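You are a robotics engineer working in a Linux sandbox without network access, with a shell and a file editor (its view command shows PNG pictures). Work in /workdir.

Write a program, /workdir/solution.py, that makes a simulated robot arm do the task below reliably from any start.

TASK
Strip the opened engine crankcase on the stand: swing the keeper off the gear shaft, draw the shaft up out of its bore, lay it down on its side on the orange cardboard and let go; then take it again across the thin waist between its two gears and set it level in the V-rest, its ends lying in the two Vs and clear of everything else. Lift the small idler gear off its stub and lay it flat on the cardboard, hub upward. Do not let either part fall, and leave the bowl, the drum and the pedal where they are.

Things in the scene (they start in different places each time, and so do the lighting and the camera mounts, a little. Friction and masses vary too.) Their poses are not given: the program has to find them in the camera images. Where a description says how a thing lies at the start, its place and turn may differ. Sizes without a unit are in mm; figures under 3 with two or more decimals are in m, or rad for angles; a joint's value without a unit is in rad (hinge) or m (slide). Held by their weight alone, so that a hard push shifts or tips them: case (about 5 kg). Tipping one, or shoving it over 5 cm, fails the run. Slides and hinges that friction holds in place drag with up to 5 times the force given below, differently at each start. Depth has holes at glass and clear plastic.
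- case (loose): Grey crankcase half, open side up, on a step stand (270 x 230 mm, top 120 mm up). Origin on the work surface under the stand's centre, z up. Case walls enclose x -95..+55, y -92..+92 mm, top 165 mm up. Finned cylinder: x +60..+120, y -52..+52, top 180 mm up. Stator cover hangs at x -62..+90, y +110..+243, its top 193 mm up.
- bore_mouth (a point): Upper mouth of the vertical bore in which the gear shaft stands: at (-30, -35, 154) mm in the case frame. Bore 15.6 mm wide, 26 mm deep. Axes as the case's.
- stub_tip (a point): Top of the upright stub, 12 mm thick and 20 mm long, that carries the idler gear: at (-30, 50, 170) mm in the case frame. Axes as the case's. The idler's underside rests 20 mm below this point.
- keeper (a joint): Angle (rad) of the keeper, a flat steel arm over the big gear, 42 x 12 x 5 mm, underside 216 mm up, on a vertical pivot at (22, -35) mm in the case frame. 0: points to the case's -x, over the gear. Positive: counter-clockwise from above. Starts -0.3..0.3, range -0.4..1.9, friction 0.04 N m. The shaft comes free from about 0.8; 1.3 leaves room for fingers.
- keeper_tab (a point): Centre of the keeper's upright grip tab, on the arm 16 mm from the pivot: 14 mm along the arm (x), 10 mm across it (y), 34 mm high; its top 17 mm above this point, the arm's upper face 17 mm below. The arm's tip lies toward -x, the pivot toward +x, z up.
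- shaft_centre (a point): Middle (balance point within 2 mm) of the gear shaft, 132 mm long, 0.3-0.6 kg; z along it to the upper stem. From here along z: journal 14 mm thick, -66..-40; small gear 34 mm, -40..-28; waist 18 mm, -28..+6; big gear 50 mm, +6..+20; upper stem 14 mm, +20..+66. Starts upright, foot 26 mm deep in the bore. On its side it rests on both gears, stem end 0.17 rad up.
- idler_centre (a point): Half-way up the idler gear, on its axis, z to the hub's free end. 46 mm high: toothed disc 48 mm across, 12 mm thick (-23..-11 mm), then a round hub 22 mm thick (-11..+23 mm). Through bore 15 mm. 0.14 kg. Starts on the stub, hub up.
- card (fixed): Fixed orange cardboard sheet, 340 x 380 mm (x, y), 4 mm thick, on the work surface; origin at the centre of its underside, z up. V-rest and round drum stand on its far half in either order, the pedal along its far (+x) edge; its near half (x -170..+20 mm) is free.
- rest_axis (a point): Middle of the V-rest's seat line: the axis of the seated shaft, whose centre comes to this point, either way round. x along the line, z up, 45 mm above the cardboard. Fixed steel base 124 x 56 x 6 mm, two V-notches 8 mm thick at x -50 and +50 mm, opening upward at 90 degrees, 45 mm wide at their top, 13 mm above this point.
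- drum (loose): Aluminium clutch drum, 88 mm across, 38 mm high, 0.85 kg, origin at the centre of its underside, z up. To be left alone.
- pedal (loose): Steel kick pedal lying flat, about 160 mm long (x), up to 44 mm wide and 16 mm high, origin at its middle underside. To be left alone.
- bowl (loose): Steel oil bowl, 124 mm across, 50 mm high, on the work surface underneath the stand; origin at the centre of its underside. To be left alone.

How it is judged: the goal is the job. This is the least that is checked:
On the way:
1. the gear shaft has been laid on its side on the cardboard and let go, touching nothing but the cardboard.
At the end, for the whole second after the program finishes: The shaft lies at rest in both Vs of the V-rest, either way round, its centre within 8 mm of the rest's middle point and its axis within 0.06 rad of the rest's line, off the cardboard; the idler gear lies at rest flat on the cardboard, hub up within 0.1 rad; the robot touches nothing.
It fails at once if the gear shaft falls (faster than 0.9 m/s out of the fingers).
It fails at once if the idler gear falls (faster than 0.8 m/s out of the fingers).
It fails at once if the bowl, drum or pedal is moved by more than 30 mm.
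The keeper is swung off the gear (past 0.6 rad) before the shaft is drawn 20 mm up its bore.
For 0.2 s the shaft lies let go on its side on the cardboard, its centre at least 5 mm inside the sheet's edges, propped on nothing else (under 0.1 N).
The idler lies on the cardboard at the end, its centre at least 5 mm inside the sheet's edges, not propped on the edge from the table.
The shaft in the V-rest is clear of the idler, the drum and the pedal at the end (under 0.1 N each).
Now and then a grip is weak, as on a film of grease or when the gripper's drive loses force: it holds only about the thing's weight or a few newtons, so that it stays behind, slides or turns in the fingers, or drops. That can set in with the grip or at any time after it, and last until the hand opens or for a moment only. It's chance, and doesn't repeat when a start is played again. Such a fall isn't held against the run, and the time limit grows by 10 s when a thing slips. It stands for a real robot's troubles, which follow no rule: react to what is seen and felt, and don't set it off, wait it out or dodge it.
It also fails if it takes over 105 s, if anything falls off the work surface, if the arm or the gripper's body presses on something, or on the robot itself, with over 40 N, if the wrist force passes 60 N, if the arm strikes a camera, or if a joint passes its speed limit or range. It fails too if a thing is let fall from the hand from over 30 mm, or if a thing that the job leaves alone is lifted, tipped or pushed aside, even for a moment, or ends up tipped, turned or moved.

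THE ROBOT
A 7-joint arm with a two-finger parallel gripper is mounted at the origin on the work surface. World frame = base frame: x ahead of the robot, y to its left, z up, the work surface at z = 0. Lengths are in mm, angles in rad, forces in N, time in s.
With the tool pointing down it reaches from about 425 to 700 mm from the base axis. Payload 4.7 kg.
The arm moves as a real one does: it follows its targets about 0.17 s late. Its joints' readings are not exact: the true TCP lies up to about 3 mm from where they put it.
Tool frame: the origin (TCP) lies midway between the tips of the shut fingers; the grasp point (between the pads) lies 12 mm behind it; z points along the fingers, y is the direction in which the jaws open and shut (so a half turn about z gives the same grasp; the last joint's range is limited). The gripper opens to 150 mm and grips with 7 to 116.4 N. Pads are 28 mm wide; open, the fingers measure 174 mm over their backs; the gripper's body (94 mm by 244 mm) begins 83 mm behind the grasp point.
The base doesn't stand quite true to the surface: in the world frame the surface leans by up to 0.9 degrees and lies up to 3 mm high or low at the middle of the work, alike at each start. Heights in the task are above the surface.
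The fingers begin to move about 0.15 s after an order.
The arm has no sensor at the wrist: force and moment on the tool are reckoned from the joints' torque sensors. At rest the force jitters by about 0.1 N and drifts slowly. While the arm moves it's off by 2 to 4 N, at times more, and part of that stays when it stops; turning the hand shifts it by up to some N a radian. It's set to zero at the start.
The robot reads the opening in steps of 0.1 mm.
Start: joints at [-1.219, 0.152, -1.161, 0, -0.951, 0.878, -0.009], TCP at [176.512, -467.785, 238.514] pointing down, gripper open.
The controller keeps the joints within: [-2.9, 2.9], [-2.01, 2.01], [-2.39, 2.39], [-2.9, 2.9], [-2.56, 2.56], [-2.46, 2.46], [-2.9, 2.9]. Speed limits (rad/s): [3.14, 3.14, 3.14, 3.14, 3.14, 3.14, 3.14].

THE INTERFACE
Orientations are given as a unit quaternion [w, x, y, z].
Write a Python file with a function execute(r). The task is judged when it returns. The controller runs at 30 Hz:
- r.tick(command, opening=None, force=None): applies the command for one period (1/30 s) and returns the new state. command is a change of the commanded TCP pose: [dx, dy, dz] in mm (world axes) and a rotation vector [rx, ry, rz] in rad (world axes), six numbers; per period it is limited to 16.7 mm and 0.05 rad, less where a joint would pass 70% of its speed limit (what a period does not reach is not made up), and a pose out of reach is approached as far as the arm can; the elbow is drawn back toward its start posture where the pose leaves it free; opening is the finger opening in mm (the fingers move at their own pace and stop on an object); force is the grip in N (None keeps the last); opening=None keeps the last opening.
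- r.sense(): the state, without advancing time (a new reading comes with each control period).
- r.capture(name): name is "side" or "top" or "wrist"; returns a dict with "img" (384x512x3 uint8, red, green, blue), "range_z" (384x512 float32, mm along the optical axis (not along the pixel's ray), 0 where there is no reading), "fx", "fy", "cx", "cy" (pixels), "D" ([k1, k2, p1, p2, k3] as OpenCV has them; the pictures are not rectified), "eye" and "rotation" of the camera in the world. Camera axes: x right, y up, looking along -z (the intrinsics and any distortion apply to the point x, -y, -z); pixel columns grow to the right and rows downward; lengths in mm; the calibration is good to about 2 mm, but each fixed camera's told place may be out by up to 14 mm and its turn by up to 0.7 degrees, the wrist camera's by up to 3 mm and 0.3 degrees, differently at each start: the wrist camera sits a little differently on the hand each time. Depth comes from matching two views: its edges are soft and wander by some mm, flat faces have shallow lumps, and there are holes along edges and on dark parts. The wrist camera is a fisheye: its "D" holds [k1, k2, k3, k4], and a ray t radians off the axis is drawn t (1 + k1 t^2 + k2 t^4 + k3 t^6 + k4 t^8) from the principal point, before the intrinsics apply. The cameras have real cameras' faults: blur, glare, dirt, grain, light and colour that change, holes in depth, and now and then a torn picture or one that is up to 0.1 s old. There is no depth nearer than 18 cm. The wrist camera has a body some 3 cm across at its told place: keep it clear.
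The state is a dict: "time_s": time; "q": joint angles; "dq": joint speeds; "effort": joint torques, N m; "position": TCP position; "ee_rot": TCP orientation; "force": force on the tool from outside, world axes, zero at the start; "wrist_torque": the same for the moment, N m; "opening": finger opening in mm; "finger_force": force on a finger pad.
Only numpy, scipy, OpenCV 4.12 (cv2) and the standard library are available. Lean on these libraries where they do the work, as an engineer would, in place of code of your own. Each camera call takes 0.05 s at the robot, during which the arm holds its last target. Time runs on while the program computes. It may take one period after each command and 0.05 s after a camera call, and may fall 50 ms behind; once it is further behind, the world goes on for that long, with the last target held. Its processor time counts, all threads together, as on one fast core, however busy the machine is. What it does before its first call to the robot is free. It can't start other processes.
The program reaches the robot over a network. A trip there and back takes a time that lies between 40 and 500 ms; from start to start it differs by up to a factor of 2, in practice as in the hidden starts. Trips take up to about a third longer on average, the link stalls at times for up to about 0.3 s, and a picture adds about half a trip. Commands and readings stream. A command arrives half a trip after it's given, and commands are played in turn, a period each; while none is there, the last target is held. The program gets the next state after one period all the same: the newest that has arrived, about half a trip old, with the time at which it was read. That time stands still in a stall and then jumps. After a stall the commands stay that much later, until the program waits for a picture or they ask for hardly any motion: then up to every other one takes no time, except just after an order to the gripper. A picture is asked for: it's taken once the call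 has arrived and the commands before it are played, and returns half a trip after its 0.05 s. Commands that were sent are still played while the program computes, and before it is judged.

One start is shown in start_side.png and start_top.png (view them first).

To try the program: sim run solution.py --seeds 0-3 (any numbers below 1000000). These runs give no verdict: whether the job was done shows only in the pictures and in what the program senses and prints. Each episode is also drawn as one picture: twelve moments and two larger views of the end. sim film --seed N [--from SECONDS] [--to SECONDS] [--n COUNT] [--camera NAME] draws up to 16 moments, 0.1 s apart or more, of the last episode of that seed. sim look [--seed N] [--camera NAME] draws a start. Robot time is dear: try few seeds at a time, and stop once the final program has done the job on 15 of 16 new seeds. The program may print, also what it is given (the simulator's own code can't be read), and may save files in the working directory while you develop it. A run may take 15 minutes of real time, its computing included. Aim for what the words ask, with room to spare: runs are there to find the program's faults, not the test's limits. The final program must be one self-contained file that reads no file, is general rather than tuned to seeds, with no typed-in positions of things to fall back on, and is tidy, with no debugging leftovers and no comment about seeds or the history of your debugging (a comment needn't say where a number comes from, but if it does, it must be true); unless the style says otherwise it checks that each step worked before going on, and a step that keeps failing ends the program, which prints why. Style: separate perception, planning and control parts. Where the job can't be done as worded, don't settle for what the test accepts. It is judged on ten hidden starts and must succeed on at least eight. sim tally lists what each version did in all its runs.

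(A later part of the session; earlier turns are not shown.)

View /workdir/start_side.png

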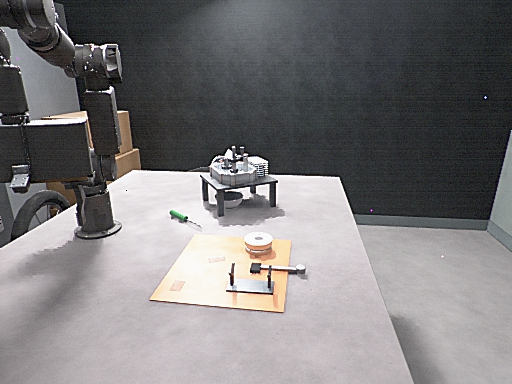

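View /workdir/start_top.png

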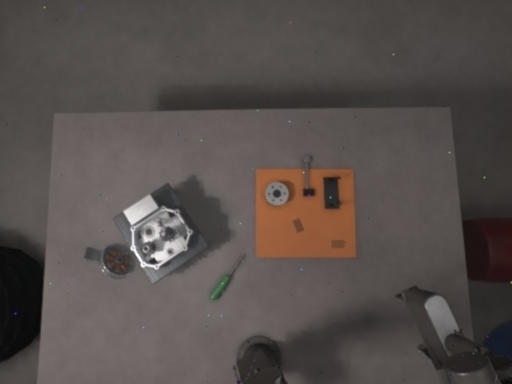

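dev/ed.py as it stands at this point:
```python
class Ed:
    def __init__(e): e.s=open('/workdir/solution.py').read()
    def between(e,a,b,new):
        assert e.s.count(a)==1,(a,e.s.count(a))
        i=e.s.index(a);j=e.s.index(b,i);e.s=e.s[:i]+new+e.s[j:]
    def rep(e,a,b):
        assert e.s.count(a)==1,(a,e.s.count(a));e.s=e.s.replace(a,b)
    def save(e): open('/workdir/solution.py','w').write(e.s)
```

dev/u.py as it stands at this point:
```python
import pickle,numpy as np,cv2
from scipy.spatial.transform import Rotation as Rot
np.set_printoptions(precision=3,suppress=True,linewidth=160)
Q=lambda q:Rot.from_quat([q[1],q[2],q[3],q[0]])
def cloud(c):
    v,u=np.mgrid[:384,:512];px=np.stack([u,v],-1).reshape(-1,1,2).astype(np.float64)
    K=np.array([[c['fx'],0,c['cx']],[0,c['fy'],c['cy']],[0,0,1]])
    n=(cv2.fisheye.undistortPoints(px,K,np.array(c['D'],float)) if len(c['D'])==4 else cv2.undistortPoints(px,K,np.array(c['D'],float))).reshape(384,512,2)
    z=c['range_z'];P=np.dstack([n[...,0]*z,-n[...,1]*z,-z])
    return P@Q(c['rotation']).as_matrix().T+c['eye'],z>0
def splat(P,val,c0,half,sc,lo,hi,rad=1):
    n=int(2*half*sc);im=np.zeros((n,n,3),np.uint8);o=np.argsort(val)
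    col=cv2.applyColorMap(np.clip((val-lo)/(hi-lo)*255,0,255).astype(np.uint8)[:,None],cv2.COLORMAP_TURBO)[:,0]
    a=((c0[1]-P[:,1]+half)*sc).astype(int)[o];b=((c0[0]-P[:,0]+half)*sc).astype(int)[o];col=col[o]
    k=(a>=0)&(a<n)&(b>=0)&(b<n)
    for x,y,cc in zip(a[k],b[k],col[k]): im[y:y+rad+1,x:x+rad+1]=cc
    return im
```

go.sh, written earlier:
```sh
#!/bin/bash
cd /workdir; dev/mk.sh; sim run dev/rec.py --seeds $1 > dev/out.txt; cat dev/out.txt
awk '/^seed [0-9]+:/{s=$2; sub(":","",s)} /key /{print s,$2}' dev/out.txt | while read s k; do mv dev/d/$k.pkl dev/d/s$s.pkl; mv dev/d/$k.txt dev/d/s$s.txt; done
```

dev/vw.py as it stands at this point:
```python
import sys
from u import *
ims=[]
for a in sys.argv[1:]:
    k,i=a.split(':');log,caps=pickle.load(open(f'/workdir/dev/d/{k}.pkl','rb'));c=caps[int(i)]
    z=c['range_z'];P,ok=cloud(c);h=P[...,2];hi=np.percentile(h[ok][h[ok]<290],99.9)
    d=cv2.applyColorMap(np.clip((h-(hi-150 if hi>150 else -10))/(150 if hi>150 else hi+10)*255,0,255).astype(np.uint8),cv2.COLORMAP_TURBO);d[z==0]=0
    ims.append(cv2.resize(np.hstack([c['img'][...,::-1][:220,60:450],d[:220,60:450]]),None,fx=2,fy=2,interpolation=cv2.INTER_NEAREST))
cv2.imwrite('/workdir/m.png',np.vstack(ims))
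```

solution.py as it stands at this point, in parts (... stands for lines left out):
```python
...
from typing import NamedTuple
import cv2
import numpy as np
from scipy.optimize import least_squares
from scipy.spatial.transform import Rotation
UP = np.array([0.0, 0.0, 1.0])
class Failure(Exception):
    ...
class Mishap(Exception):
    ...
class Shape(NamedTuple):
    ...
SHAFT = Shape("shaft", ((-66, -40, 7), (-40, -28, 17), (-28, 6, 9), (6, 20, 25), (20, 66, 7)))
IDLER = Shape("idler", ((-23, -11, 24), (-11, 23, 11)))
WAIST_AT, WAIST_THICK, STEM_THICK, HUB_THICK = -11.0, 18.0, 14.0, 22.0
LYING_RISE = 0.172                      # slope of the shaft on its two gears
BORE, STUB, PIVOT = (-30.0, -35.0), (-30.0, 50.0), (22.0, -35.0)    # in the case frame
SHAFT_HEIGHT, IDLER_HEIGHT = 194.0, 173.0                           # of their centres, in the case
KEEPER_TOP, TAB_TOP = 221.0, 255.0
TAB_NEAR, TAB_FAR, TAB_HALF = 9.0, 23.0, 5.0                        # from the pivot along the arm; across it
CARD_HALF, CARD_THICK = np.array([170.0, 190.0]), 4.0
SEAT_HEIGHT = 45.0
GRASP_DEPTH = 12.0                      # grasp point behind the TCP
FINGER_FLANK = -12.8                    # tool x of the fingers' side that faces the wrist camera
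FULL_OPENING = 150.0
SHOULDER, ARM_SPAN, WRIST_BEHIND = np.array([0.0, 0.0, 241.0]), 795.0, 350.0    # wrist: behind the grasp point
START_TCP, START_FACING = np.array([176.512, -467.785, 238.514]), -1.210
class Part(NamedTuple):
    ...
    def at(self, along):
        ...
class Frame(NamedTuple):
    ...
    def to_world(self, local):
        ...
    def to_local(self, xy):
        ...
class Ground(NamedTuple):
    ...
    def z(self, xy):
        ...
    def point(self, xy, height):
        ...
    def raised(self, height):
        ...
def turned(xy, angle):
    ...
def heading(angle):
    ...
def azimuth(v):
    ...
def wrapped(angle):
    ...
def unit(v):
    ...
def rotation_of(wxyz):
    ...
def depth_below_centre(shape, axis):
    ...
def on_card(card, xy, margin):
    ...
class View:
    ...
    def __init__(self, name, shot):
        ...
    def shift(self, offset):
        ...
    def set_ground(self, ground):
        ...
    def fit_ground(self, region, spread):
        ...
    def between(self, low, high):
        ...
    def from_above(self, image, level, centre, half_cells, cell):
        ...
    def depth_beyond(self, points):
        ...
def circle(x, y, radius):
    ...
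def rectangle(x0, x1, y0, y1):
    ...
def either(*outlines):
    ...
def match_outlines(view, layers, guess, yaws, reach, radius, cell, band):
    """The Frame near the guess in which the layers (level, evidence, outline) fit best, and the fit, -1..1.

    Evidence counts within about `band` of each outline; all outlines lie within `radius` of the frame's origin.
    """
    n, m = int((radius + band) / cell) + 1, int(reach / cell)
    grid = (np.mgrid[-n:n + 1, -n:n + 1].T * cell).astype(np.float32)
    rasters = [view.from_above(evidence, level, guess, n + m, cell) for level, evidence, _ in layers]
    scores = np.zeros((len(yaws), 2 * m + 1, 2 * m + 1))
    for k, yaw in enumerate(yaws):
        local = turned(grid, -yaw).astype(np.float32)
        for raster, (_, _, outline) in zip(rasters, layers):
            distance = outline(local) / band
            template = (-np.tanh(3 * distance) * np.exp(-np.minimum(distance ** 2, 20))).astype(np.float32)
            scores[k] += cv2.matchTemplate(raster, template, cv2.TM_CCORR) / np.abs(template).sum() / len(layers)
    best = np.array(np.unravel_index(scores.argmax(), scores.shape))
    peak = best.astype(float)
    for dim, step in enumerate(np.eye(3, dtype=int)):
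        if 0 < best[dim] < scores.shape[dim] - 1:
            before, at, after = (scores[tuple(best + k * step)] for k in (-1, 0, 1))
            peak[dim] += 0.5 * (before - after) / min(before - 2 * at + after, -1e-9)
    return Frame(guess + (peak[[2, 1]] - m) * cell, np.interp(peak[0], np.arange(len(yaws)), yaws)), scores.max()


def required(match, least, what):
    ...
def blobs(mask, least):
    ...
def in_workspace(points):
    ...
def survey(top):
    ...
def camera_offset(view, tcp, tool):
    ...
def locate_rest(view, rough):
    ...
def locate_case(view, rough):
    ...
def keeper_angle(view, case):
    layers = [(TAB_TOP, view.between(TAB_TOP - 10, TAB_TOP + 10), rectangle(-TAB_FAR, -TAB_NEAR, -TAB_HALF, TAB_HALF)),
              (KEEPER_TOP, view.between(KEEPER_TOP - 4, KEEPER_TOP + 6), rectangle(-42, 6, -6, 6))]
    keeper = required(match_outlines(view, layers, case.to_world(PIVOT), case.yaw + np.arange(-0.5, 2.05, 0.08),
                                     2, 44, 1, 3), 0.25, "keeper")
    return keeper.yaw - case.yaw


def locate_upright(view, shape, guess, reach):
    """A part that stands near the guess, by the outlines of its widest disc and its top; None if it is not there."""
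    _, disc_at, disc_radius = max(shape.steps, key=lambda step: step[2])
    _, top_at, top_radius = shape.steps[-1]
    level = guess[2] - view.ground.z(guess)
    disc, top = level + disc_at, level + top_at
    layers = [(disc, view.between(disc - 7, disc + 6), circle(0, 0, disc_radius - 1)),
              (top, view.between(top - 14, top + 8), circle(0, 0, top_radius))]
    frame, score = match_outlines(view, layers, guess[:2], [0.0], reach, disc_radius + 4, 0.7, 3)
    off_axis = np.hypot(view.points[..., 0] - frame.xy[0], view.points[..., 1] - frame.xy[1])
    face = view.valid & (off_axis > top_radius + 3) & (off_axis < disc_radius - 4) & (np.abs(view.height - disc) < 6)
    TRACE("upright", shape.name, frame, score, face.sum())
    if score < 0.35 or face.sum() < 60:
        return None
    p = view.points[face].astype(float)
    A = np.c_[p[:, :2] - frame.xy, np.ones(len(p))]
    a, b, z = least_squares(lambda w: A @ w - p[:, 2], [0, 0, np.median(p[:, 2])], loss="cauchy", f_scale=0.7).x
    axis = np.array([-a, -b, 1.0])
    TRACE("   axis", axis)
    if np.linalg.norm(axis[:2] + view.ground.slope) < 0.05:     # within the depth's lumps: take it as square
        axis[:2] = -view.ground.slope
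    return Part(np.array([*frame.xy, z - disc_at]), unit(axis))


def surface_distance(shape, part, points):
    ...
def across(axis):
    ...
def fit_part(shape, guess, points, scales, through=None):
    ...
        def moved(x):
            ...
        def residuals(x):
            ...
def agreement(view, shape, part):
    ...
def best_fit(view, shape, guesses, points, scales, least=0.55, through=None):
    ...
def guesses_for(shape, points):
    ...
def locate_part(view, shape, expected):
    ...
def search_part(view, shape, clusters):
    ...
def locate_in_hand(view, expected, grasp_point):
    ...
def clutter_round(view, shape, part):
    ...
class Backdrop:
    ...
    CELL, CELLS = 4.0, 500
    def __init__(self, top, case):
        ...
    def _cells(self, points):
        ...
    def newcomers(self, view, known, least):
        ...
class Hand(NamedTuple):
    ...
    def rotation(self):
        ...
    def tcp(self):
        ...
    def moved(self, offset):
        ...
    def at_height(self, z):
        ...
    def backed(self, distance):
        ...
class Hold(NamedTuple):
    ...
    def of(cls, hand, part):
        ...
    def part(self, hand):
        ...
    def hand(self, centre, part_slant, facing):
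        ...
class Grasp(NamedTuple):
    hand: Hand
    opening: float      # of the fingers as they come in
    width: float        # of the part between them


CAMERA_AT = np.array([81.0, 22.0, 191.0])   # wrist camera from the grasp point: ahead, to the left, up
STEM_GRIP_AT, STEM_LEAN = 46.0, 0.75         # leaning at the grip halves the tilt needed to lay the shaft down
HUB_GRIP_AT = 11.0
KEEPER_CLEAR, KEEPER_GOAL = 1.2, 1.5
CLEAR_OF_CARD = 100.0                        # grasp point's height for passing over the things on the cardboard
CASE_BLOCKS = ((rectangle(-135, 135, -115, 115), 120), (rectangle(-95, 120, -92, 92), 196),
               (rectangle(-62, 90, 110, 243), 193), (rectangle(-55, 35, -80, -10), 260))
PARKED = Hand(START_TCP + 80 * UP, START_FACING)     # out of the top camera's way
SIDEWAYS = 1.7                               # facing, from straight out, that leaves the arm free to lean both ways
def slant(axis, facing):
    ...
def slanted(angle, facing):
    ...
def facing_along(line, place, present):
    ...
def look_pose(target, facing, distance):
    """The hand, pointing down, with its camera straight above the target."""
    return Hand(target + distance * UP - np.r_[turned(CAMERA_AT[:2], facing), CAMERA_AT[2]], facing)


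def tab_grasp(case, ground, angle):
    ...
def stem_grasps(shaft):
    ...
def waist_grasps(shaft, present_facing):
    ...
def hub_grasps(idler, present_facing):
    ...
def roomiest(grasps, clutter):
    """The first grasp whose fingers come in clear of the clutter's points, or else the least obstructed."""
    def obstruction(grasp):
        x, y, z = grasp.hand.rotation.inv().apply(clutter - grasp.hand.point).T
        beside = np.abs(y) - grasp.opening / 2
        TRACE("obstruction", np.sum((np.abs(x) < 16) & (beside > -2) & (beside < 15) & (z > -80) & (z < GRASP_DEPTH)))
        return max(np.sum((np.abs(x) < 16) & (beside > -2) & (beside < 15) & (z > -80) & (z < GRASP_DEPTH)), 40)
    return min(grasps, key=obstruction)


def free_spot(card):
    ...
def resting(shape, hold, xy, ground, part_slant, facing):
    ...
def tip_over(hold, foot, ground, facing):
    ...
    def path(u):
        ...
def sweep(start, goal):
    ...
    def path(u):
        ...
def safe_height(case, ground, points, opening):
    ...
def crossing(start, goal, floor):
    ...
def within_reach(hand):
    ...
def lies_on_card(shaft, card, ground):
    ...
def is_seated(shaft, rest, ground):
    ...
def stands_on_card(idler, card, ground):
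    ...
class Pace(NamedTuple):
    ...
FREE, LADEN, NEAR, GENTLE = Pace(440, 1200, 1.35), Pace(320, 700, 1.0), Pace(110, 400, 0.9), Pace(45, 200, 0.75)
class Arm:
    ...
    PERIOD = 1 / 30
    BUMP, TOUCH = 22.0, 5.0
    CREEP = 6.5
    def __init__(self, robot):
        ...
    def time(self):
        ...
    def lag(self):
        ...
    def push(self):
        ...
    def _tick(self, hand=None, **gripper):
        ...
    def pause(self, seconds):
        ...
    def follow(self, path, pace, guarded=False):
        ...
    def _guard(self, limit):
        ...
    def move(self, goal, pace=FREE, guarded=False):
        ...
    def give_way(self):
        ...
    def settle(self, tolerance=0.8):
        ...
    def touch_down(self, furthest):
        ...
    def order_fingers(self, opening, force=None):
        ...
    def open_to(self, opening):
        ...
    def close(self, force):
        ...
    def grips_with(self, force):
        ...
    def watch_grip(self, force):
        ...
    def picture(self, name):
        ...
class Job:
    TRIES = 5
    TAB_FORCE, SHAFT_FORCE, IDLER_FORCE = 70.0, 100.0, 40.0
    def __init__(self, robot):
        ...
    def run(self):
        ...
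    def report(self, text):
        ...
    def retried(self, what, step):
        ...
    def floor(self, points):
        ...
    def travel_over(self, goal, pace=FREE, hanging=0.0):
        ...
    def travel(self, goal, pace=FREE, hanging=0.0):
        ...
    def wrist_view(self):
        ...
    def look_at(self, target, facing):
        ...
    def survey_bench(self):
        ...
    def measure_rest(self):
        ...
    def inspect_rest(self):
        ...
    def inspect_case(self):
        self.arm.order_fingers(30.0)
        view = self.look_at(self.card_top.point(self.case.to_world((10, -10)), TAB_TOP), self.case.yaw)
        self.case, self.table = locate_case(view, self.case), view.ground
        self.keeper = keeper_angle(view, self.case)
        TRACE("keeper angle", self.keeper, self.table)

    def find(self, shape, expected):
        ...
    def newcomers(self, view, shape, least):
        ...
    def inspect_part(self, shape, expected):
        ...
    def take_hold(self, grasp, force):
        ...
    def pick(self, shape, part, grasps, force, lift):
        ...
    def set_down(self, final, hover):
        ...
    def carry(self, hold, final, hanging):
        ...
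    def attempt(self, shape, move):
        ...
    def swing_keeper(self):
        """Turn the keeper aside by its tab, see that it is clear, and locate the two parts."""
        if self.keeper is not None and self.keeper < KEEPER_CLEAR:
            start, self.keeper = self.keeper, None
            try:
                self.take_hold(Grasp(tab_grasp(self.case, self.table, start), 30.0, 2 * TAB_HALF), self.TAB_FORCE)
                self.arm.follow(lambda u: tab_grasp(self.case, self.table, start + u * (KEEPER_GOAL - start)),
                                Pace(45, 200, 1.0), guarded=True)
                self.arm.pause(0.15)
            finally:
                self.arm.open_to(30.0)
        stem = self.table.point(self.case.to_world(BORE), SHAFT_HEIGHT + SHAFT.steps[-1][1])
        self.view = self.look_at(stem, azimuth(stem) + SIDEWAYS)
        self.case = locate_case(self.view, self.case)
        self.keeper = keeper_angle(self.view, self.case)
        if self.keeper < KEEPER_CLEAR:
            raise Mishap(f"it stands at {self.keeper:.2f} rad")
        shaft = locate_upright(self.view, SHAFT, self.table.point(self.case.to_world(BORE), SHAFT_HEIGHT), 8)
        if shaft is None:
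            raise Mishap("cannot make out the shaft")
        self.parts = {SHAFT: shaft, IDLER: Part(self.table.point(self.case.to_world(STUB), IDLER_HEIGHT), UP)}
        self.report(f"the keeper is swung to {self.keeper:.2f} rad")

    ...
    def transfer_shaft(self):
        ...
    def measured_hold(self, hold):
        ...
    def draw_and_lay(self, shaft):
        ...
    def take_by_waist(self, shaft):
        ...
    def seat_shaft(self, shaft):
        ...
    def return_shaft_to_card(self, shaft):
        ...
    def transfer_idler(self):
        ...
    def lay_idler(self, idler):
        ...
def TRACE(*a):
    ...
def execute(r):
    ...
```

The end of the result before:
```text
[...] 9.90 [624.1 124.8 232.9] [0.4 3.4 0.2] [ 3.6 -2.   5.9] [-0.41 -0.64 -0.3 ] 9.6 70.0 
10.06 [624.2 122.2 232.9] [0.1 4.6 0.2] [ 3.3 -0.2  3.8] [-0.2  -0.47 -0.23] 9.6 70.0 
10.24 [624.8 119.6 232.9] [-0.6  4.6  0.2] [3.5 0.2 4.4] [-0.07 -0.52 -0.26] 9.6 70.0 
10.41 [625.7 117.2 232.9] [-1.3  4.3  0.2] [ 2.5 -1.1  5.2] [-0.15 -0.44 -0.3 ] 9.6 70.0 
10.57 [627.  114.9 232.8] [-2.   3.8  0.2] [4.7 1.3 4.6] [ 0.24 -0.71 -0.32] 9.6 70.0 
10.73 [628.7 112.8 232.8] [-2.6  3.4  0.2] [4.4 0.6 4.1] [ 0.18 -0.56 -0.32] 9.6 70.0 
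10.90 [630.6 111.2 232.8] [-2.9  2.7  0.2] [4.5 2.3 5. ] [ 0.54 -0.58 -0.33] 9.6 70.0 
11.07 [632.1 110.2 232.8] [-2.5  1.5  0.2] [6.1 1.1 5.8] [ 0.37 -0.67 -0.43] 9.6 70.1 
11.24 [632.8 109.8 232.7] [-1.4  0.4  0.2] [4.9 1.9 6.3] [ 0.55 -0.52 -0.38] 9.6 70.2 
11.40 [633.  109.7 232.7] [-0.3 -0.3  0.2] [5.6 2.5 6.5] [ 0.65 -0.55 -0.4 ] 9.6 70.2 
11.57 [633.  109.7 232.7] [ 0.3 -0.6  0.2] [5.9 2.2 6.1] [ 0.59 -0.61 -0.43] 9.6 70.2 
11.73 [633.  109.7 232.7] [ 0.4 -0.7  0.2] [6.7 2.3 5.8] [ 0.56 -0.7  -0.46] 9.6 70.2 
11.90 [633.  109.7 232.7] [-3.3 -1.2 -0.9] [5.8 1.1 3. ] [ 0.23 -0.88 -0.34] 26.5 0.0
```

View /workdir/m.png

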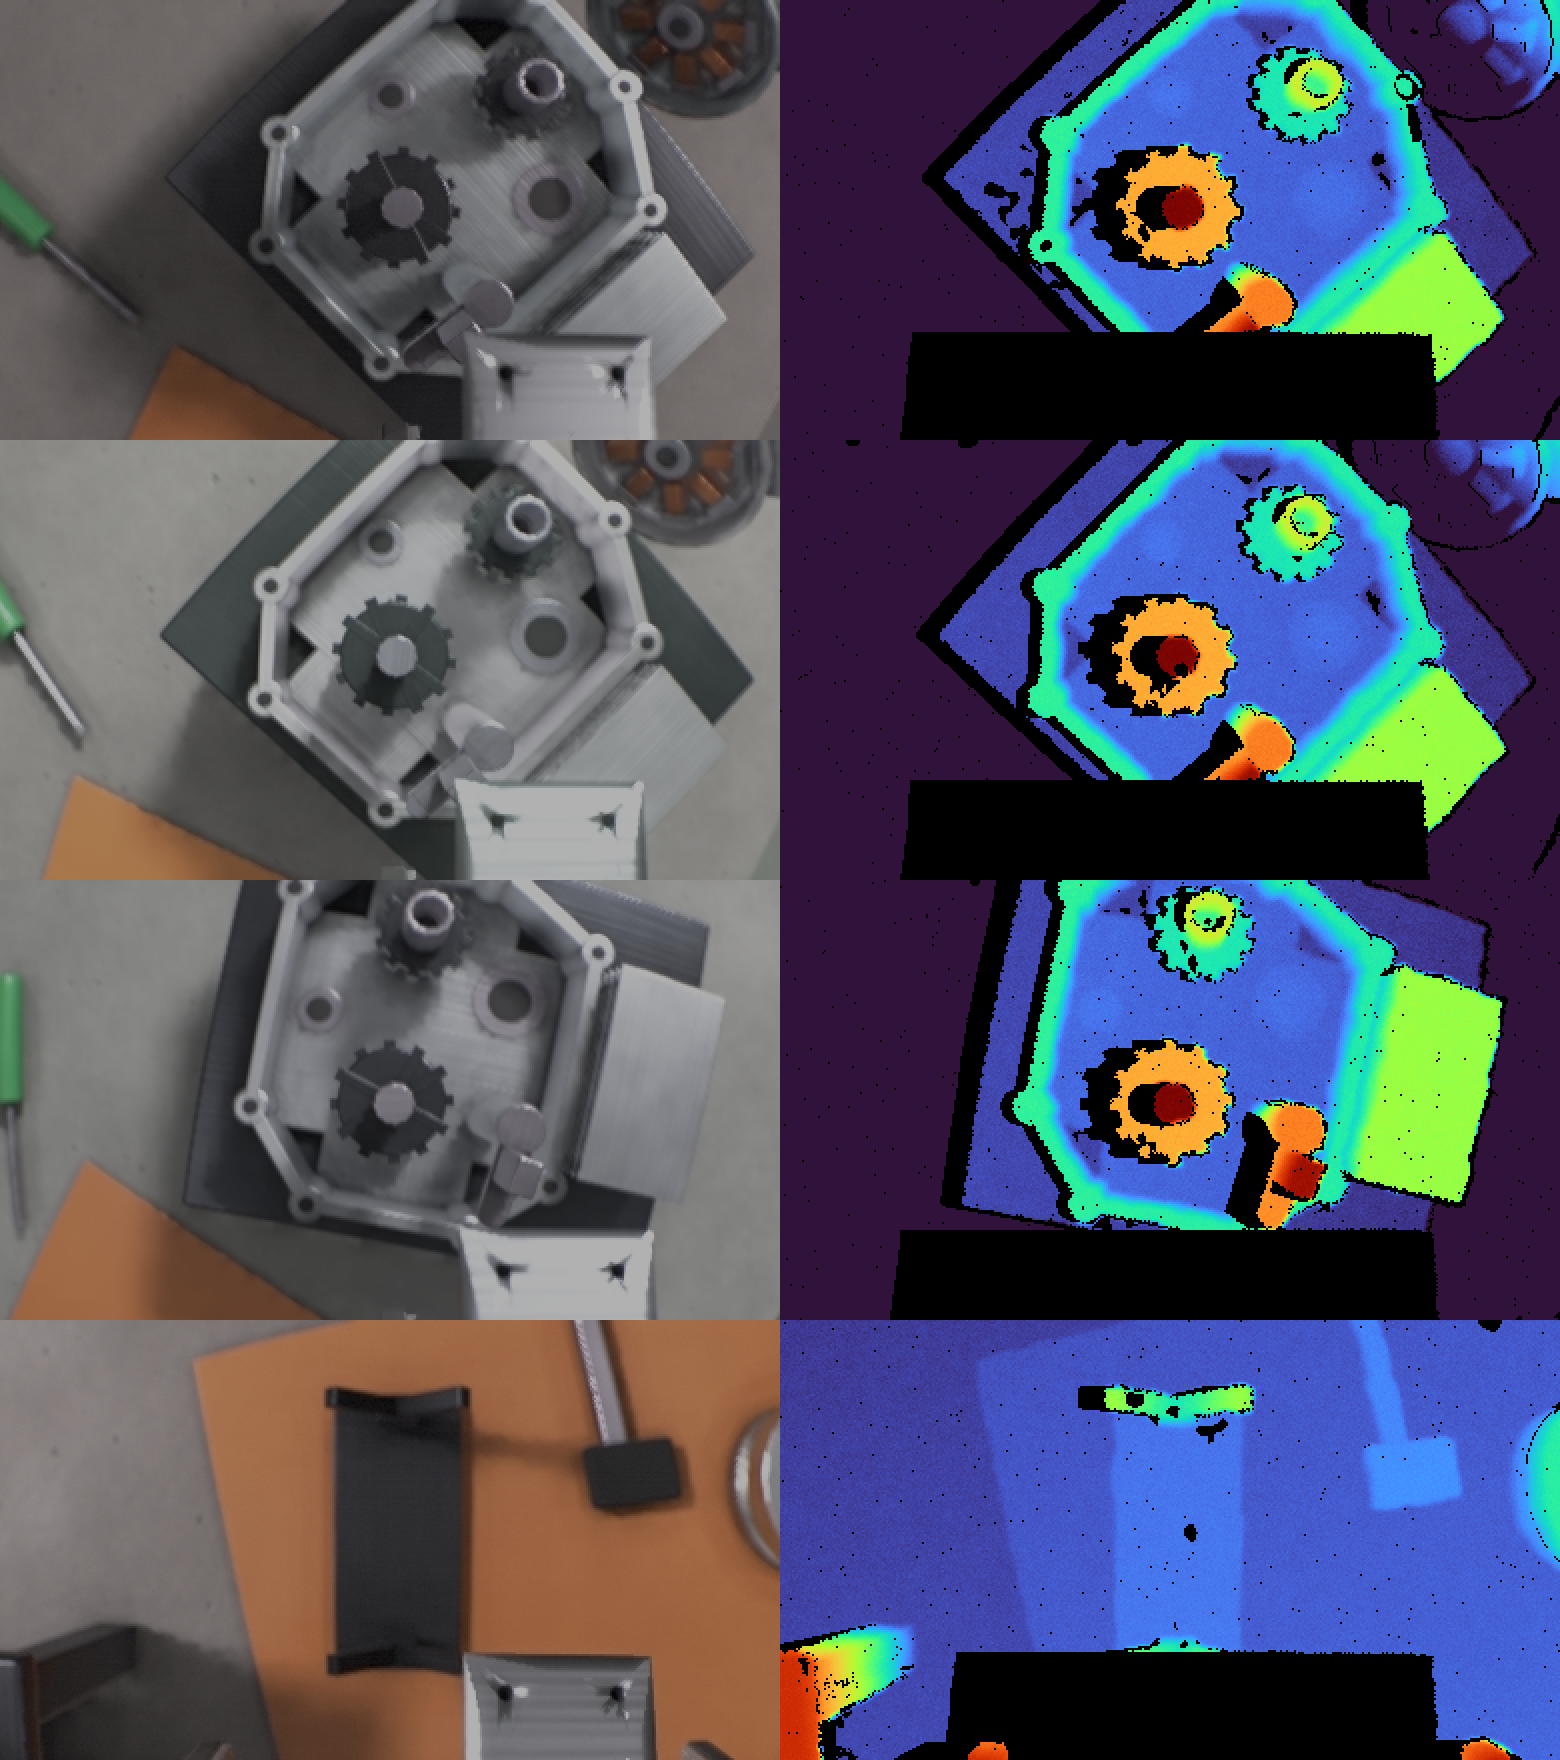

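```bash
cd /workdir && cat > dev/p4.py <<'E'
from ed import Ed
e=Ed()
e.rep('''            scores[k] += cv2.matchTemplate(raster, template, cv2.TM_CCORR) / np.abs(template).sum() / len(layers)
''','''            inside = template > 0
            template /= np.where(inside, template[inside].sum(), -template[~inside].sum())
            scores[k] += cv2.matchTemplate(raster, template, cv2.TM_CCORR) / (2 * len(layers))
''')
e.rep('''    """The hand, pointing down, with its camera straight above the target."""
    return Hand(target + distance * UP - np.r_[turned(CAMERA_AT[:2], facing), CAMERA_AT[2]], facing)
''','''    """The hand, pointing down, with the target amid the part of the wrist picture that the gripper leaves free."""
    eye = target + distance * (UP - VIEW_AHEAD * heading(facing))
    return Hand(eye - np.r_[turned(CAMERA_AT[:2], facing), CAMERA_AT[2]], facing)
''')
e.rep('STEM_GRIP_AT, STEM_LEAN =','VIEW_AHEAD = 0.06                            # slope, from straight down, of the middle of its free view\nSTEM_GRIP_AT, STEM_LEAN =')
e.rep('''        stem = self.table.point(self.case.to_world(BORE), SHAFT_HEIGHT + SHAFT.steps[-1][1])
        self.view = self.look_at(stem, azimuth(stem) + SIDEWAYS)
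''','''        stem_and_tab = self.table.point(self.case.to_world((-12, -43)), TAB_TOP)
        self.view = self.look_at(stem_and_tab, azimuth(stem_and_tab) + SIDEWAYS)
''')
e.save()
E
python3 dev/p4.py; cat > dev/t2.py <<'E'
import sys;sys.path.insert(0,'/workdir')
from u import *
import solution as S
out=[]
S.TRACE=lambda *a: out.append((a[0][:9],round(float([x for x in a if isinstance(x,(float,np.floating))][0]),2))) if a[0] not in('   axis','fingers') else None
for k in ('s3','s4','s5','s6'):
    out.clear();log,caps=pickle.load(open(f'dev/d/{k}.pkl','rb'))
    top=S.View('top',caps[0]);case,card,rest=S.survey(top)
    v=S.View('wrist',caps[1]);v.fit_ground(S.on_card(card,v.points,35)&(np.abs(v.points[...,2])<30),1.2);r2=S.locate_rest(v,rest)
    case=S.Frame(case.xy+r2.xy-rest.xy,case.yaw)
    for i in (3,4,8):
        if i>=len(caps):continue
        w=S.View('wrist',caps[i]);w.set_ground(v.ground.raised(-4));f=w.valid&(abs(w.height)<12);w.set_ground(w.ground.raised(np.median(w.height[f])))
        out.append(f'|c{i}')
        try:
            if i<8: case=S.locate_case(w,case);S.keeper_angle(w,case)
        except S.Mishap as m:pass
        for sh,se,h in((S.SHAFT,S.BORE,194),(S.IDLER,S.STUB,173),(S.IDLER,(10,20),173),(S.IDLER,(-30,90),173)):
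            out.append(S.locate_upright(w,sh,w.ground.point(case.to_world(se),h),14) is not None)
    print(k,*out)
E
python3 dev/t2.py
```

```text
s3 ('cardboard', 0.92) ('V-rest', 0.81) ('case', 0.77) ('V-rest fr', 0.51) |c3 ('case from', 0.4) ('keeper', 0.57) ('upright', 0.48) True ('upright', 0.57) True ('upright', 0.02) False ('upright', 0.1) False |c4 ('case from', 0.52) ('keeper', 0.58) ('upright', 0.59) True ('upright', 0.57) True ('upright', 0.01) False ('upright', 0.06) False |c8 ('upright', 0.03) False ('upright', 0.59) True ('upright', 0.03) False ('upright', 0.07) False
s4 ('cardboard', 0.89) ('V-rest', 0.89) ('case', 0.82) ('V-rest fr', 0.56) |c3 ('case from', 0.38) ('keeper', 0.6) ('upright', 0.36) True ('upright', 0.53) True ('upright', 0.03) False ('upright', 0.1) False |c4 ('case from', 0.47) ('keeper', 0.26) ('upright', 0.56) True ('upright', 0.62) True ('upright', 0.03) False ('upright', 0.06) False |c8 ('upright', 0.03) False ('upright', 0.61) True ('upright', 0.02) False ('upright', 0.08) False
s5 ('cardboard', 0.9) ('V-rest', 0.91) ('case', 0.76) ('V-rest fr', 0.41) |c3 ('case from', 0.37) ('keeper', 0.55) ('upright', 0.38) True ('upright', 0.55) True ('upright', 0.04) False ('upright', 0.09) False |c4 ('case from', 0.45) ('keeper', 0.21) ('upright', 0.61) True ('upright', 0.61) True ('upright', 0.04) False ('upright', 0.07) False
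s6 ('cardboard', 0.88) ('V-rest', 0.78) ('case', 0.78) ('V-rest fr', 0.55) |c3 ('case from', 0.42) ('keeper', 0.57) ('upright', 0.62) True ('upright', 0.57) True ('upright', 0.03) False ('upright', 0.14) False |c4 ('case from', 0.54) ('keeper', 0.6) ('upright', 0.61) True ('upright', 0.55) True ('upright', 0.02) False ('upright', 0.06) False |c8 ('upright', 0.02) False ('upright', 0.63) True ('upright', 0.03) False ('upright', 0.1) False
```

```bash
cd /workdir && cat > dev/p5.py <<'E'
from ed import Ed
e=Ed()
e.rep('0.25, "keeper"','0.35, "keeper"')
e.rep('score < 0.35 or face','score < 0.3 or face')
e.rep('self.case.to_world((10, -10))','self.case.to_world((0, -20))')
e.rep('''        TRACE("obstruction", np.sum((np.abs(x) < 16) & (beside > -2) & (beside < 15) & (z > -80) & (z < GRASP_DEPTH)))
''','')
e.rep('''    return min(grasps, key=obstruction)''','''    TRACE("obstruction", [int(obstruction(g)) for g in grasps])
    return min(grasps, key=obstruction)''')
e.save()
E
python3 dev/p5.py; cat >> dev/tail.py <<'E'

FAULTS = eval(open('/workdir/dev/faults.txt').read())   # {key: {width: delay}}
if FAULTS:
    _tick0 = Rec.tick
    def _tick(s, c, **k):
        if not hasattr(s,'plan'):
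            s.plan=dict(FAULTS.get('%d_%d'%tuple(np.round(s.caps[0]['eye'][:2]*10)),{})); s.t0=None; s.back=None
        if s.log:
            st=s.log[-1][2]; w=[x for x in s.plan if abs(st['opening']-x)<1.2 and st['finger_force']>30]
            if w and s.t0 is None: s.t0=s.t
            if not w: s.t0=None
            if w and s.t-s.t0>s.plan[w[0]]:
                del s.plan[w[0]]; k=dict(opening=w[0]+8.); s.back=s.t+0.45; print('INJECT',w[0],round(s.t,1))
            elif s.back and s.t>s.back: k=dict(opening=0.); s.back=None
        return _tick0(s,c,**k)
    Rec.tick=_tick
E
echo "{'4662_135':{13:1.7,21:2.3},'4382_24':{13:2.7,21:3.2},'4495_259':{13:3.6,21:2.7},'4732_19':{17:2.2,21:1.5}}" > dev/faults.txt; dev/go.sh 3-6;  tail -n 100 dev/d/s[3-6].txt | awk '/==>/{p=0;print} /INJECT/{p=1} p' | cut -c1-170
```

```text
seed 3: ran (104.57 s, 1.62 s of it while the program computed)
  peaks (forces smoothed over 0.04 s; joint_speed as a share of its limit): {'wrist_N': 12.24, 'joint_speed': 0.48}
  printed:
     13.5 s  the keeper is swung to 1.42 rad
    INJECT 13 19.5
     20.4 s  shaft: it slipped out of the fingers
     42.5 s  the shaft lies on the cardboard
     55.4 s  the shaft is seated in the V-rest
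     62.4 s  the grip is weak: taking hold again
    INJECT 21 66.3
     67.3 s  idler: it slipped out of the fingers
     89.5 s  searching for the idler
    103.1 s  the idler lies on the cardboard
    done
    key 4662_135
seed 4: ran (76.5 s, 0.84 s of it while the program computed)
  peaks (forces smoothed over 0.04 s; joint_speed as a share of its limit): {'wrist_N': 10.15, 'joint_speed': 0.39}
  printed:
     14.4 s  the keeper is swung to 1.48 rad
    INJECT 13 21.6
     22.5 s  shaft: it slipped out of the fingers
     23.0 s  searching for the shaft
     45.5 s  the shaft lies on the cardboard
     49.0 s  the grip is weak: taking hold again
     60.4 s  the shaft is seated in the V-rest
    INJECT 21 70.4
     71.2 s  idler: it slipped out of the fingers
     75.1 s  the idler lies on the cardboard
    done
    key 4382_24
seed 5: ran (65.88 s, 1.01 s of it while the program computed)
  peaks (forces smoothed over 0.04 s; joint_speed as a share of its limit): {'wrist_N': 14.47, 'joint_speed': 0.41}
  printed:
     15.2 s  the keeper is swung to 1.43 rad
    INJECT 13 23.3
     24.2 s  shaft: it slipped out of the fingers
     28.8 s  the shaft lies on the cardboard
     43.6 s  the shaft is seated in the V-rest
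    INJECT 21 53.8
     55.0 s  idler: it slipped out of the fingers
     55.8 s  searching for the idler
    stopped: the idler lies hub down
    key 4495_259
seed 6: stopped at 105.01 s: out of time (105.01 s, 1.18 s of it while the program computed)
  peaks (forces smoothed over 0.04 s; joint_speed as a share of its limit): {'wrist_N': 15.01, 'joint_speed': 0.47}
  printed:
     14.2 s  the keeper is swung to 1.43 rad
     35.5 s  the shaft lies on the cardboard
    INJECT 17 41.6
     42.6 s  shaft: it slipped out of the fingers
     45.3 s  searching for the shaft
     64.4 s  the shaft is seated in the V-rest
    INJECT 21 73.2
     74.1 s  idler: it slipped out of the fingers
     84.0 s  idler: the hand met something
     92.8 s  idler: the hand met something
    102.0 s  idler: the hand met something
seed 3 drawn, picture: /workdir/pics/film_38_3.png
seed 4 drawn, picture: /workdir/pics/film_38_4.png
seed 5 drawn, picture: /workdir/pics/film_38_5.png
seed 6 drawn, picture: /workdir/pics/film_38_6.png
4 run
==> dev/d/s3.txt <==
>> INJECT 13 19.5
>>  20.4 s  shaft: it slipped out of the fingers
 22.80 c5 upright shaft Frame(xy=([564.314, 224.828]), yaw=(0.0)) 0.614 1340
 22.80 c5    axis [0.018 0.003 1.   ]
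 22.80 c5 obstruction [40]
 26.83 c5 closed 12.772 100.000
 32.75 c6 fit shaft Part(centre=([ 447.073, -120.178,  123.088]), axis=([-0.   ,  0.003,  1.   ])) 0.294 0.012
 32.75 c6 fit shaft Part(centre=([ 447.335, -120.209,  123.097]), axis=([ 0.003, -0.002,  1.   ])) 0.294 0.015
 32.75 c6 fit shaft Part(centre=([ 446.926, -115.66 ,  107.266]), axis=([-0.   , -0.123,  0.992])) 0.110 0.376
 32.75 c6 hold Hold(centre=([-31.352,   0.   ,  33.654]), twist=(-0.75)) Hold(centre=([-30.465,  -0.   ,  31.742]), twist=(-0.7467256522346671))
 38.77 c6 touch 8.233 4.591
 42.52 c7 fit shaft Part(centre=([ 434.466, -183.881,   32.169]), axis=([-0.16 , -0.973,  0.165])) 0.917 0.004
>>  42.5 s  the shaft lies on the cardboard
 42.52 c7 obstruction [40, 40, 40]
 45.92 c7 closed 16.789 99.998
 52.18 c7 touch 8.883 5.773
 55.42 c8 fit shaft Part(centre=([610.104, -28.942,  51.977]), axis=([-0.997,  0.072,  0.016])) 0.915 0.024
 55.42 c8 seat [-0.829  0.411] 44.508 0.003
>>  55.4 s  the shaft is seated in the V-rest
 58.88 c9 upright idler Frame(xy=([535.872, 305.764]), yaw=(0.0)) 0.612 805
 58.88 c9    axis [0.017 0.008 1.   ]
 58.88 c9 obstruction [40, 40, 40, 40, 40, 40, 40, 40]
 62.41 c9 closed 21.012 19.916
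>>  62.4 s  the grip is weak: taking hold again
 63.42 c9 closed 20.806 39.998
>> INJECT 21 66.3
>>  67.3 s  idler: it slipped out of the fingers
 69.53 c10 upright idler Frame(xy=([ 456.196, -113.948]), yaw=(0.0)) 0.003 0
 69.53 c10 fit idler Part(centre=([554.842,  93.003,  39.659]), axis=([-0.137, -0.345,  0.928])) 0.138 0.625
 69.53 c10 fit idler Part(centre=([551.941, 107.753,  21.863]), axis=([ 0.015,  0.552, -0.834])) 0.150 0.525
 69.53 c10 fit idler Part(centre=([563.944, 103.326,  33.603]), axis=([ 0.9  ,  0.083, -0.428])) 0.310 0.410
 69.53 c10 fit idler Part(centre=([556.827, 108.982,  23.874]), axis=([ 0.223,  0.957, -0.185])) 0.235 0.412
 69.53 c10 fit idler Part(centre=([552.333, 107.382,  21.883]), axis=([-0.14 ,  0.668, -0.73 ])) 0.125 0.550
 69.53 c10 fit idler Part(centre=([550.626, 104.225,  20.717]), axis=([-0.763, -0.556, -0.329])) 0.848 0.000
 69.53 c10 fit idler Part(centre=([550.726, 104.334,  20.645]), axis=([-0.762, -0.559, -0.326])) 0.857 0.000
 72.27 c11 fit idler Part(centre=([548.992, 102.55 ,  20.963]), axis=([-0.787, -0.521, -0.332])) 0.743 0.048
 72.27 c11 idler [ -5.871 230.748] 12.237 [-0.787 -0.521 -0.332]
 72.27 c11 obstruction [55, 48]
 76.63 c11 closed 20.806 39.690
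 84.47 c11 touch 7.150 3.327
 88.74 c12 fit idler Part(centre=([ 446.38 , -122.903,   36.585]), axis=([-0.27 ,  0.058,  0.961])) 0.225 0.525
 88.74 c12 fit idler Part(centre=([ 445.93 , -122.642,   31.596]), axis=([-0.047,  0.033,  0.998])) 0.550 0.175
 88.74 c12 fit idler Part(centre=([ 451.719, -122.117,   30.775]), axis=([-0.036,  0.056, -0.998])) 0.000 0.975
 88.74 c12 fit idler Part(centre=([ 447.351, -121.558,   45.97 ]), axis=([ 0.88 ,  0.053, -0.472])) 0.093 0.587
 88.74 c12 fit idler Part(centre=([ 447.351, -121.558,   45.97 ]), axis=([ 0.88 ,  0.053, -0.472])) 0.093 0.587
 88.74 c12 fit idler Part(centre=([ 443.642, -121.839,   45.143]), axis=([-0.999, -0.035,  0.02 ])) 0.152 0.648
 88.74 c12 fit idler Part(centre=([ 444.259, -123.361,   44.89 ]), axis=([-0.871, -0.491, -0.012])) 0.105 0.676
 88.74 c12 fit idler Part(centre=([ 444.251, -123.355,   44.894]), axis=([-0.873, -0.488, -0.012])) 0.105 0.676
 88.74 c12 fit idler Part(centre=([ 446.662, -121.652,   44.152]), axis=([ 0.178, -0.136, -0.975])) 0.000 1.000
 89.46 c13 fit idler Part(centre=([ 446.621, -122.745,   37.639]), axis=([-0.291,  0.109,  0.951])) 0.175 0.525
 89.46 c13 fit idler Part(centre=([ 446.801, -122.99 ,   31.484]), axis=([-0.016, -0.046,  0.999])) 0.550 0.125
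 89.46 c13 fit idler Part(centre=([ 454.68 , -121.25 ,   30.873]), axis=([-0.038,  0.035, -0.999])) 0.000 0.925
 89.46 c13 fit idler Part(centre=([ 447.707, -121.225,   45.766]), axis=([ 0.859,  0.071, -0.507])) 0.080 0.573
 89.46 c13 fit idler Part(centre=([ 447.697, -121.226,   45.771]), axis=([ 0.859,  0.072, -0.507])) 0.080 0.560
 89.46 c13 fit idler Part(centre=([ 444.239, -122.443,   44.806]), axis=([-0.976, -0.218, -0.012])) 0.133 0.629
 89.46 c13 fit idler Part(centre=([ 444.223, -122.47 ,   44.796]), axis=([-0.975, -0.22 , -0.013])) 0.133 0.629
 89.46 c13 fit idler Part(centre=([ 444.223, -122.515,   44.809]), axis=([-0.971, -0.241, -0.011])) 0.143 0.676
 89.46 c13 fit idler Part(centre=([ 446.635, -121.22 ,   44.131]), axis=([ 0.16 , -0.155, -0.975])) 0.000 0.975
>>  89.5 s  searching for the idler
 91.65 c14 candidate [ 445.043 -121.989   22.839] 59
 93.81 c15 fit idler Part(centre=([ 446.364, -125.979,   23.547]), axis=([ 0.668, -0.338, -0.664])) 0.113 0.452
 93.81 c15 fit idler Part(centre=([ 446.145, -123.523,   31.568]), axis=([-0.032, -0.015,  0.999])) 0.475 0.237
 93.81 c15 fit idler Part(centre=([ 451.087, -123.41 ,   31.055]), axis=([-0.004,  0.058, -0.998])) 0.000 0.950
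 93.81 c15 fit idler Part(centre=([ 447.634, -121.684,   46.194]), axis=([ 0.85 ,  0.103, -0.517])) 0.078 0.722
 93.81 c15 fit idler Part(centre=([ 447.628, -121.688,   46.192]), axis=([ 0.85 ,  0.108, -0.516])) 0.100 0.662
 93.81 c15 fit idler Part(centre=([ 444.07 , -122.185,   44.879]), axis=([-0.994, -0.103, -0.021])) 0.124 0.695
 93.81 c15 fit idler Part(centre=([ 444.069, -122.194,   44.881]), axis=([-0.994, -0.105, -0.02 ])) 0.124 0.695
 93.81 c15 fit idler Part(centre=([ 444.262, -123.465,   45.079]), axis=([-0.893, -0.451, -0.005])) 0.133 0.629
 93.81 c15 fit idler Part(centre=([ 445.916, -124.38 ,   43.374]), axis=([ 0.022,  0.045, -0.999])) 0.000 0.925
 94.51 c16 fit idler Part(centre=([ 446.867, -125.496,   23.582]), axis=([ 0.731, -0.184, -0.657])) 0.200 0.430
 94.51 c16 fit idler Part(centre=([ 446.692, -122.551,   31.396]), axis=([-0.036,  0.011,  0.999])) 0.575 0.125
 94.51 c16 fit idler Part(centre=([ 454.519, -120.808,   30.932]), axis=([-0.03 ,  0.027, -0.999])) 0.000 0.950
 94.51 c16 fit idler Part(centre=([ 447.615, -121.391,   45.865]), axis=([ 0.867,  0.002, -0.498])) 0.120 0.573
 94.51 c16 fit idler Part(centre=([ 447.623, -121.399,   45.849]), axis=([ 0.868,  0.008, -0.497])) 0.120 0.573
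 94.51 c16 fit idler Part(centre=([ 443.767, -122.114,   44.979]), axis=([-0.987, -0.16 , -0.002])) 0.143 0.648
 94.51 c16 fit idler Part(centre=([ 443.762, -122.114,   44.985]), axis=([-0.987, -0.16 , -0.001])) 0.143 0.648
 94.51 c16 fit idler Part(centre=([ 443.762, -122.114,   44.985]), axis=([-0.987, -0.16 , -0.001])) 0.143 0.648
 94.51 c16 fit idler Part(centre=([ 446.379, -122.168,   43.957]), axis=([ 0.203, -0.056, -0.978])) 0.000 0.900
 94.51 c16 candidate [ 154.34  -568.111   53.308] 27
 96.84 c17 fit idler Part(centre=([ 154.34 , -568.111,   53.308]), axis=([ 0.262, -0.965,  0.   ])) 0.000 1.000
 97.38 c18 fit idler Part(centre=([ 154.34 , -568.111,   53.308]), axis=([ 0.262, -0.965,  0.   ])) 0.000 1.000
 97.38 c18 candidate [548.992 102.55   20.963] None
100.58 c19 fit idler Part(centre=([538.375, 114.142,  12.26 ]), axis=([ 0.847,  0.038, -0.53 ])) 0.000 0.933
100.58 c19 fit idler Part(centre=([ 444.25 , -123.387,   30.282]), axis=([-0.011, -0.008,  1.   ])) 0.747 0.074
100.58 c19 fit idler Part(centre=([ 444.391, -123.317,   30.154]), axis=([-0.015,  0.079, -0.997])) 0.271 0.588
100.58 c19 fit idler Part(centre=([ 444.038, -123.549,   42.104]), axis=([ 0.023,  0.021, -1.   ])) 0.314 0.671
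100.58 c19 fit idler Part(centre=([ 447.108, -122.953,   30.684]), axis=([ 0.673,  0.269, -0.689])) 0.300 0.378
100.58 c19 fit idler Part(centre=([ 441.982, -120.754,   28.393]), axis=([-0.566,  0.564, -0.601])) 0.311 0.500
100.58 c19 fit idler Part(centre=([ 441.733, -121.779,   43.903]), axis=([-0.996,  0.031, -0.082])) 0.189 0.722
100.58 c19 fit idler Part(centre=([ 443.633, -123.952,   42.176]), axis=([-0.262, -0.964, -0.041])) 0.191 0.661
100.58 c19 fit idler Part(centre=([ 443.648, -123.958,   42.162]), axis=([-0.26 , -0.965, -0.042])) 0.191 0.652
100.58 c19 upright idler Frame(xy=([ 445.22 , -122.297]), yaw=(0.0)) 0.427 226
100.58 c19    axis [0.027 0.017 1.   ]
103.11 c20 upright idler Frame(xy=([ 446.504, -121.967]), yaw=(0.0)) 0.652 716
103.11 c20    axis [ 0.017 -0.002  1.   ]
103.11 c20 idler [-90.248  -1.183] 21.667 [ 0.017 -0.002  1.   ]
>> 103.1 s  the idler lies on the cardboard
>> done

==> dev/d/s4.txt <==
>> INJECT 13 21.6
>>  22.5 s  shaft: it slipped out of the fingers
>>  23.0 s  searching for the shaft
 26.32 c5 candidate [570.358 -59.858  16.417] 224
 28.73 c6 fit shaft Part(centre=([561.498, -58.208,  27.924]), axis=([0.999, 0.042, 0.006])) 0.044 0.626
 28.73 c6 fit shaft Part(centre=([570.011, -54.642,  25.936]), axis=([-0.185, -0.951,  0.25 ])) 0.857 0.003
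 28.73 c6 fit shaft Part(centre=([569.981, -54.606,  25.948]), axis=([-0.184, -0.951,  0.248])) 0.857 0.003
 28.73 c6 obstruction [40, 40, 40]
 34.88 c6 closed 16.789 99.922
 42.13 c6 touch 11.050 8.616
 45.49 c7 fit shaft Part(centre=([ 459.27 , -219.772,   28.735]), axis=([-0.074, -0.984,  0.165])) 0.871 0.027
>>  45.5 s  the shaft lies on the cardboard
 45.49 c7 obstruction [40, 40, 40]
 49.00 c7 closed 17.201 49.165
>>  49.0 s  the grip is weak: taking hold again
 49.97 c7 closed 16.789 100.000
 57.33 c7 touch 15.600 11.479
 60.41 c8 fit shaft Part(centre=([ 614.78 , -329.924,   48.565]), axis=([-0.995,  0.097,  0.021])) 0.888 0.010
 60.41 c8 seat [-1.579 -0.067] 44.470 0.005
>>  60.4 s  the shaft is seated in the V-rest
 63.83 c9 upright idler Frame(xy=([623.417, 222.506]), yaw=(0.0)) 0.619 583
 63.83 c9    axis [0.019 0.001 1.   ]
 63.83 c9 obstruction [40, 40, 40, 40, 40, 40, 40, 40]
 67.38 c9 closed 20.909 39.998
>> INJECT 21 70.4
>>  71.2 s  idler: it slipped out of the fingers
 73.35 c10 upright idler Frame(xy=([ 458.002, -223.601]), yaw=(0.0)) 0.004 0
 73.35 c10 fit idler Part(centre=([543.796, -80.597,  26.982]), axis=([0.025, 0.012, 1.   ])) 0.662 0.050
 73.35 c10 fit idler Part(centre=([541.77 , -82.715,  19.347]), axis=([-0.596,  0.464, -0.655])) 0.362 0.354
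 73.35 c10 fit idler Part(centre=([543.562, -83.925,  18.775]), axis=([ 0.677, -0.261, -0.689])) 0.296 0.426
 73.35 c10 fit idler Part(centre=([540.96 , -79.654,  18.782]), axis=([ 0.001,  0.74 , -0.672])) 0.075 0.875
 73.35 c10 fit idler Part(centre=([541.383, -82.207,  19.153]), axis=([-0.538,  0.522, -0.662])) 0.391 0.417
 73.35 c10 fit idler Part(centre=([541.715, -82.782,  19.31 ]), axis=([-0.595,  0.464, -0.656])) 0.346 0.362
 73.35 c10 fit idler Part(centre=([539.709, -86.385,  15.526]), axis=([-0.422, -0.686, -0.593])) 0.500 0.222
 73.35 c10 fit idler Part(centre=([546.266, -86.753,  14.276]), axis=([ 0.443, -0.689, -0.573])) 0.511 0.233
 73.35 c10 upright idler Frame(xy=([542.538, -82.894]), yaw=(0.0)) 0.532 505
 73.35 c10    axis [ 0.003 -0.02   1.   ]
 75.08 c11 upright idler Frame(xy=([543.335, -81.763]), yaw=(0.0)) 0.670 700
 75.08 c11    axis [0.017 0.001 1.   ]
 75.08 c11 idler [-17.425 143.104] 22.147 [ 0.016 -0.001  1.   ]
>>  75.1 s  the idler lies on the cardboard
>> done

==> dev/d/s5.txt <==
>> INJECT 13 23.3
>>  24.2 s  shaft: it slipped out of the fingers
 26.77 c5 fit shaft Part(centre=([ 503.09 , -231.916,   44.272]), axis=([-0.65 , -0.414,  0.637])) 0.036 0.785
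 26.77 c5 fit shaft Part(centre=([ 468.789, -253.978,   30.274]), axis=([-0.752, -0.636,  0.174])) 0.905 0.000
 26.77 c5 fit shaft Part(centre=([ 468.703, -254.052,   30.444]), axis=([-0.753, -0.634,  0.174])) 0.909 0.000
 28.76 c6 fit shaft Part(centre=([ 468.122, -254.519,   29.829]), axis=([-0.752, -0.635,  0.175])) 0.833 0.020
>>  28.8 s  the shaft lies on the cardboard
 28.76 c6 obstruction [40, 40, 40]
 32.29 c6 closed 16.789 99.991
 39.12 c6 touch 9.967 6.578
 43.60 c7 fit shaft Part(centre=([702.627, -85.024,  49.244]), axis=([-0.951,  0.309,  0.014])) 0.861 0.007
 43.60 c7 seat [0.399 0.684] 44.331 0.004
>>  43.6 s  the shaft is seated in the V-rest
 47.15 c8 upright idler Frame(xy=([615.846, 251.747]), yaw=(0.0)) 0.602 763
 47.15 c8    axis [0.012 0.006 1.   ]
 47.15 c8 obstruction [40, 40, 40, 40, 40, 40, 40, 40]
 51.28 c8 closed 20.806 40.000
>> INJECT 21 53.8
>>  55.0 s  idler: it slipped out of the fingers
>>  55.8 s  searching for the idler
 58.21 c9 candidate [655.003 208.755 141.005] 93
 61.26 c10 fit idler Part(centre=([654.316, 211.489, 138.966]), axis=([ 0.86 ,  0.278, -0.427])) 0.133 0.111
 61.26 c10 fit idler Part(centre=([630.642, 120.877, 233.632]), axis=([0.034, 0.191, 0.981])) 0.000 0.600
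 61.26 c10 fit idler Part(centre=([629.358, 121.047, 234.164]), axis=([-0.016, -0.036, -0.999])) 0.125 0.450
 61.26 c10 fit idler Part(centre=([654.763, 104.686, 140.938]), axis=([ 0.567, -0.801, -0.193])) 0.167 0.500
 61.26 c10 fit idler Part(centre=([642.947, 111.265, 156.089]), axis=([0.791, 0.612, 0.009])) 0.433 0.289
 61.26 c10 fit idler Part(centre=([651.242, 100.639, 151.852]), axis=([-0.405,  0.714,  0.572])) 0.179 0.593
 61.26 c10 fit idler Part(centre=([645.913, 115.64 , 137.156]), axis=([-0.16 ,  0.657, -0.736])) 0.256 0.200
 61.26 c10 fit idler Part(centre=([654.874, 104.788, 140.919]), axis=([ 0.57 , -0.799, -0.192])) 0.167 0.500
 61.26 c10 fit idler Part(centre=([654.867, 104.802, 140.913]), axis=([ 0.57 , -0.799, -0.193])) 0.167 0.500
 61.26 c10 fit idler Part(centre=([764.61 , -34.626,  10.743]), axis=([-0.832, -0.503,  0.234])) 0.000 0.956
 61.26 c10 fit idler Part(centre=([766.276, -38.895, -17.638]), axis=([-0.003, -0.001, -1.   ])) 0.975 0.000
 61.26 c10 fit idler Part(centre=([763.864, -47.112, -17.727]), axis=([-0.011, -0.01 , -1.   ])) 1.000 0.000
 64.36 c11 fit idler Part(centre=([740.258, -79.31 , -11.813]), axis=([-0.008, -0.055, -0.998])) 0.150 0.075
 64.36 c11 fit idler Part(centre=([761.534, -44.767, -18.295]), axis=([ 0.03 , -0.002,  1.   ])) 0.500 0.000
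 64.36 c11 fit idler Part(centre=([764.253, -37.998, -18.269]), axis=([-0.014,  0.014, -1.   ])) 1.000 0.000
 64.36 c11 fit idler Part(centre=([748.726, -70.407, -12.916]), axis=([-0.04 , -0.081, -0.996])) 0.350 0.000
 64.36 c11 idler [124.984 168.018] -22.149 [-0.014  0.014 -1.   ]
>> stopped: the idler lies hub down

==> dev/d/s6.txt <==
```

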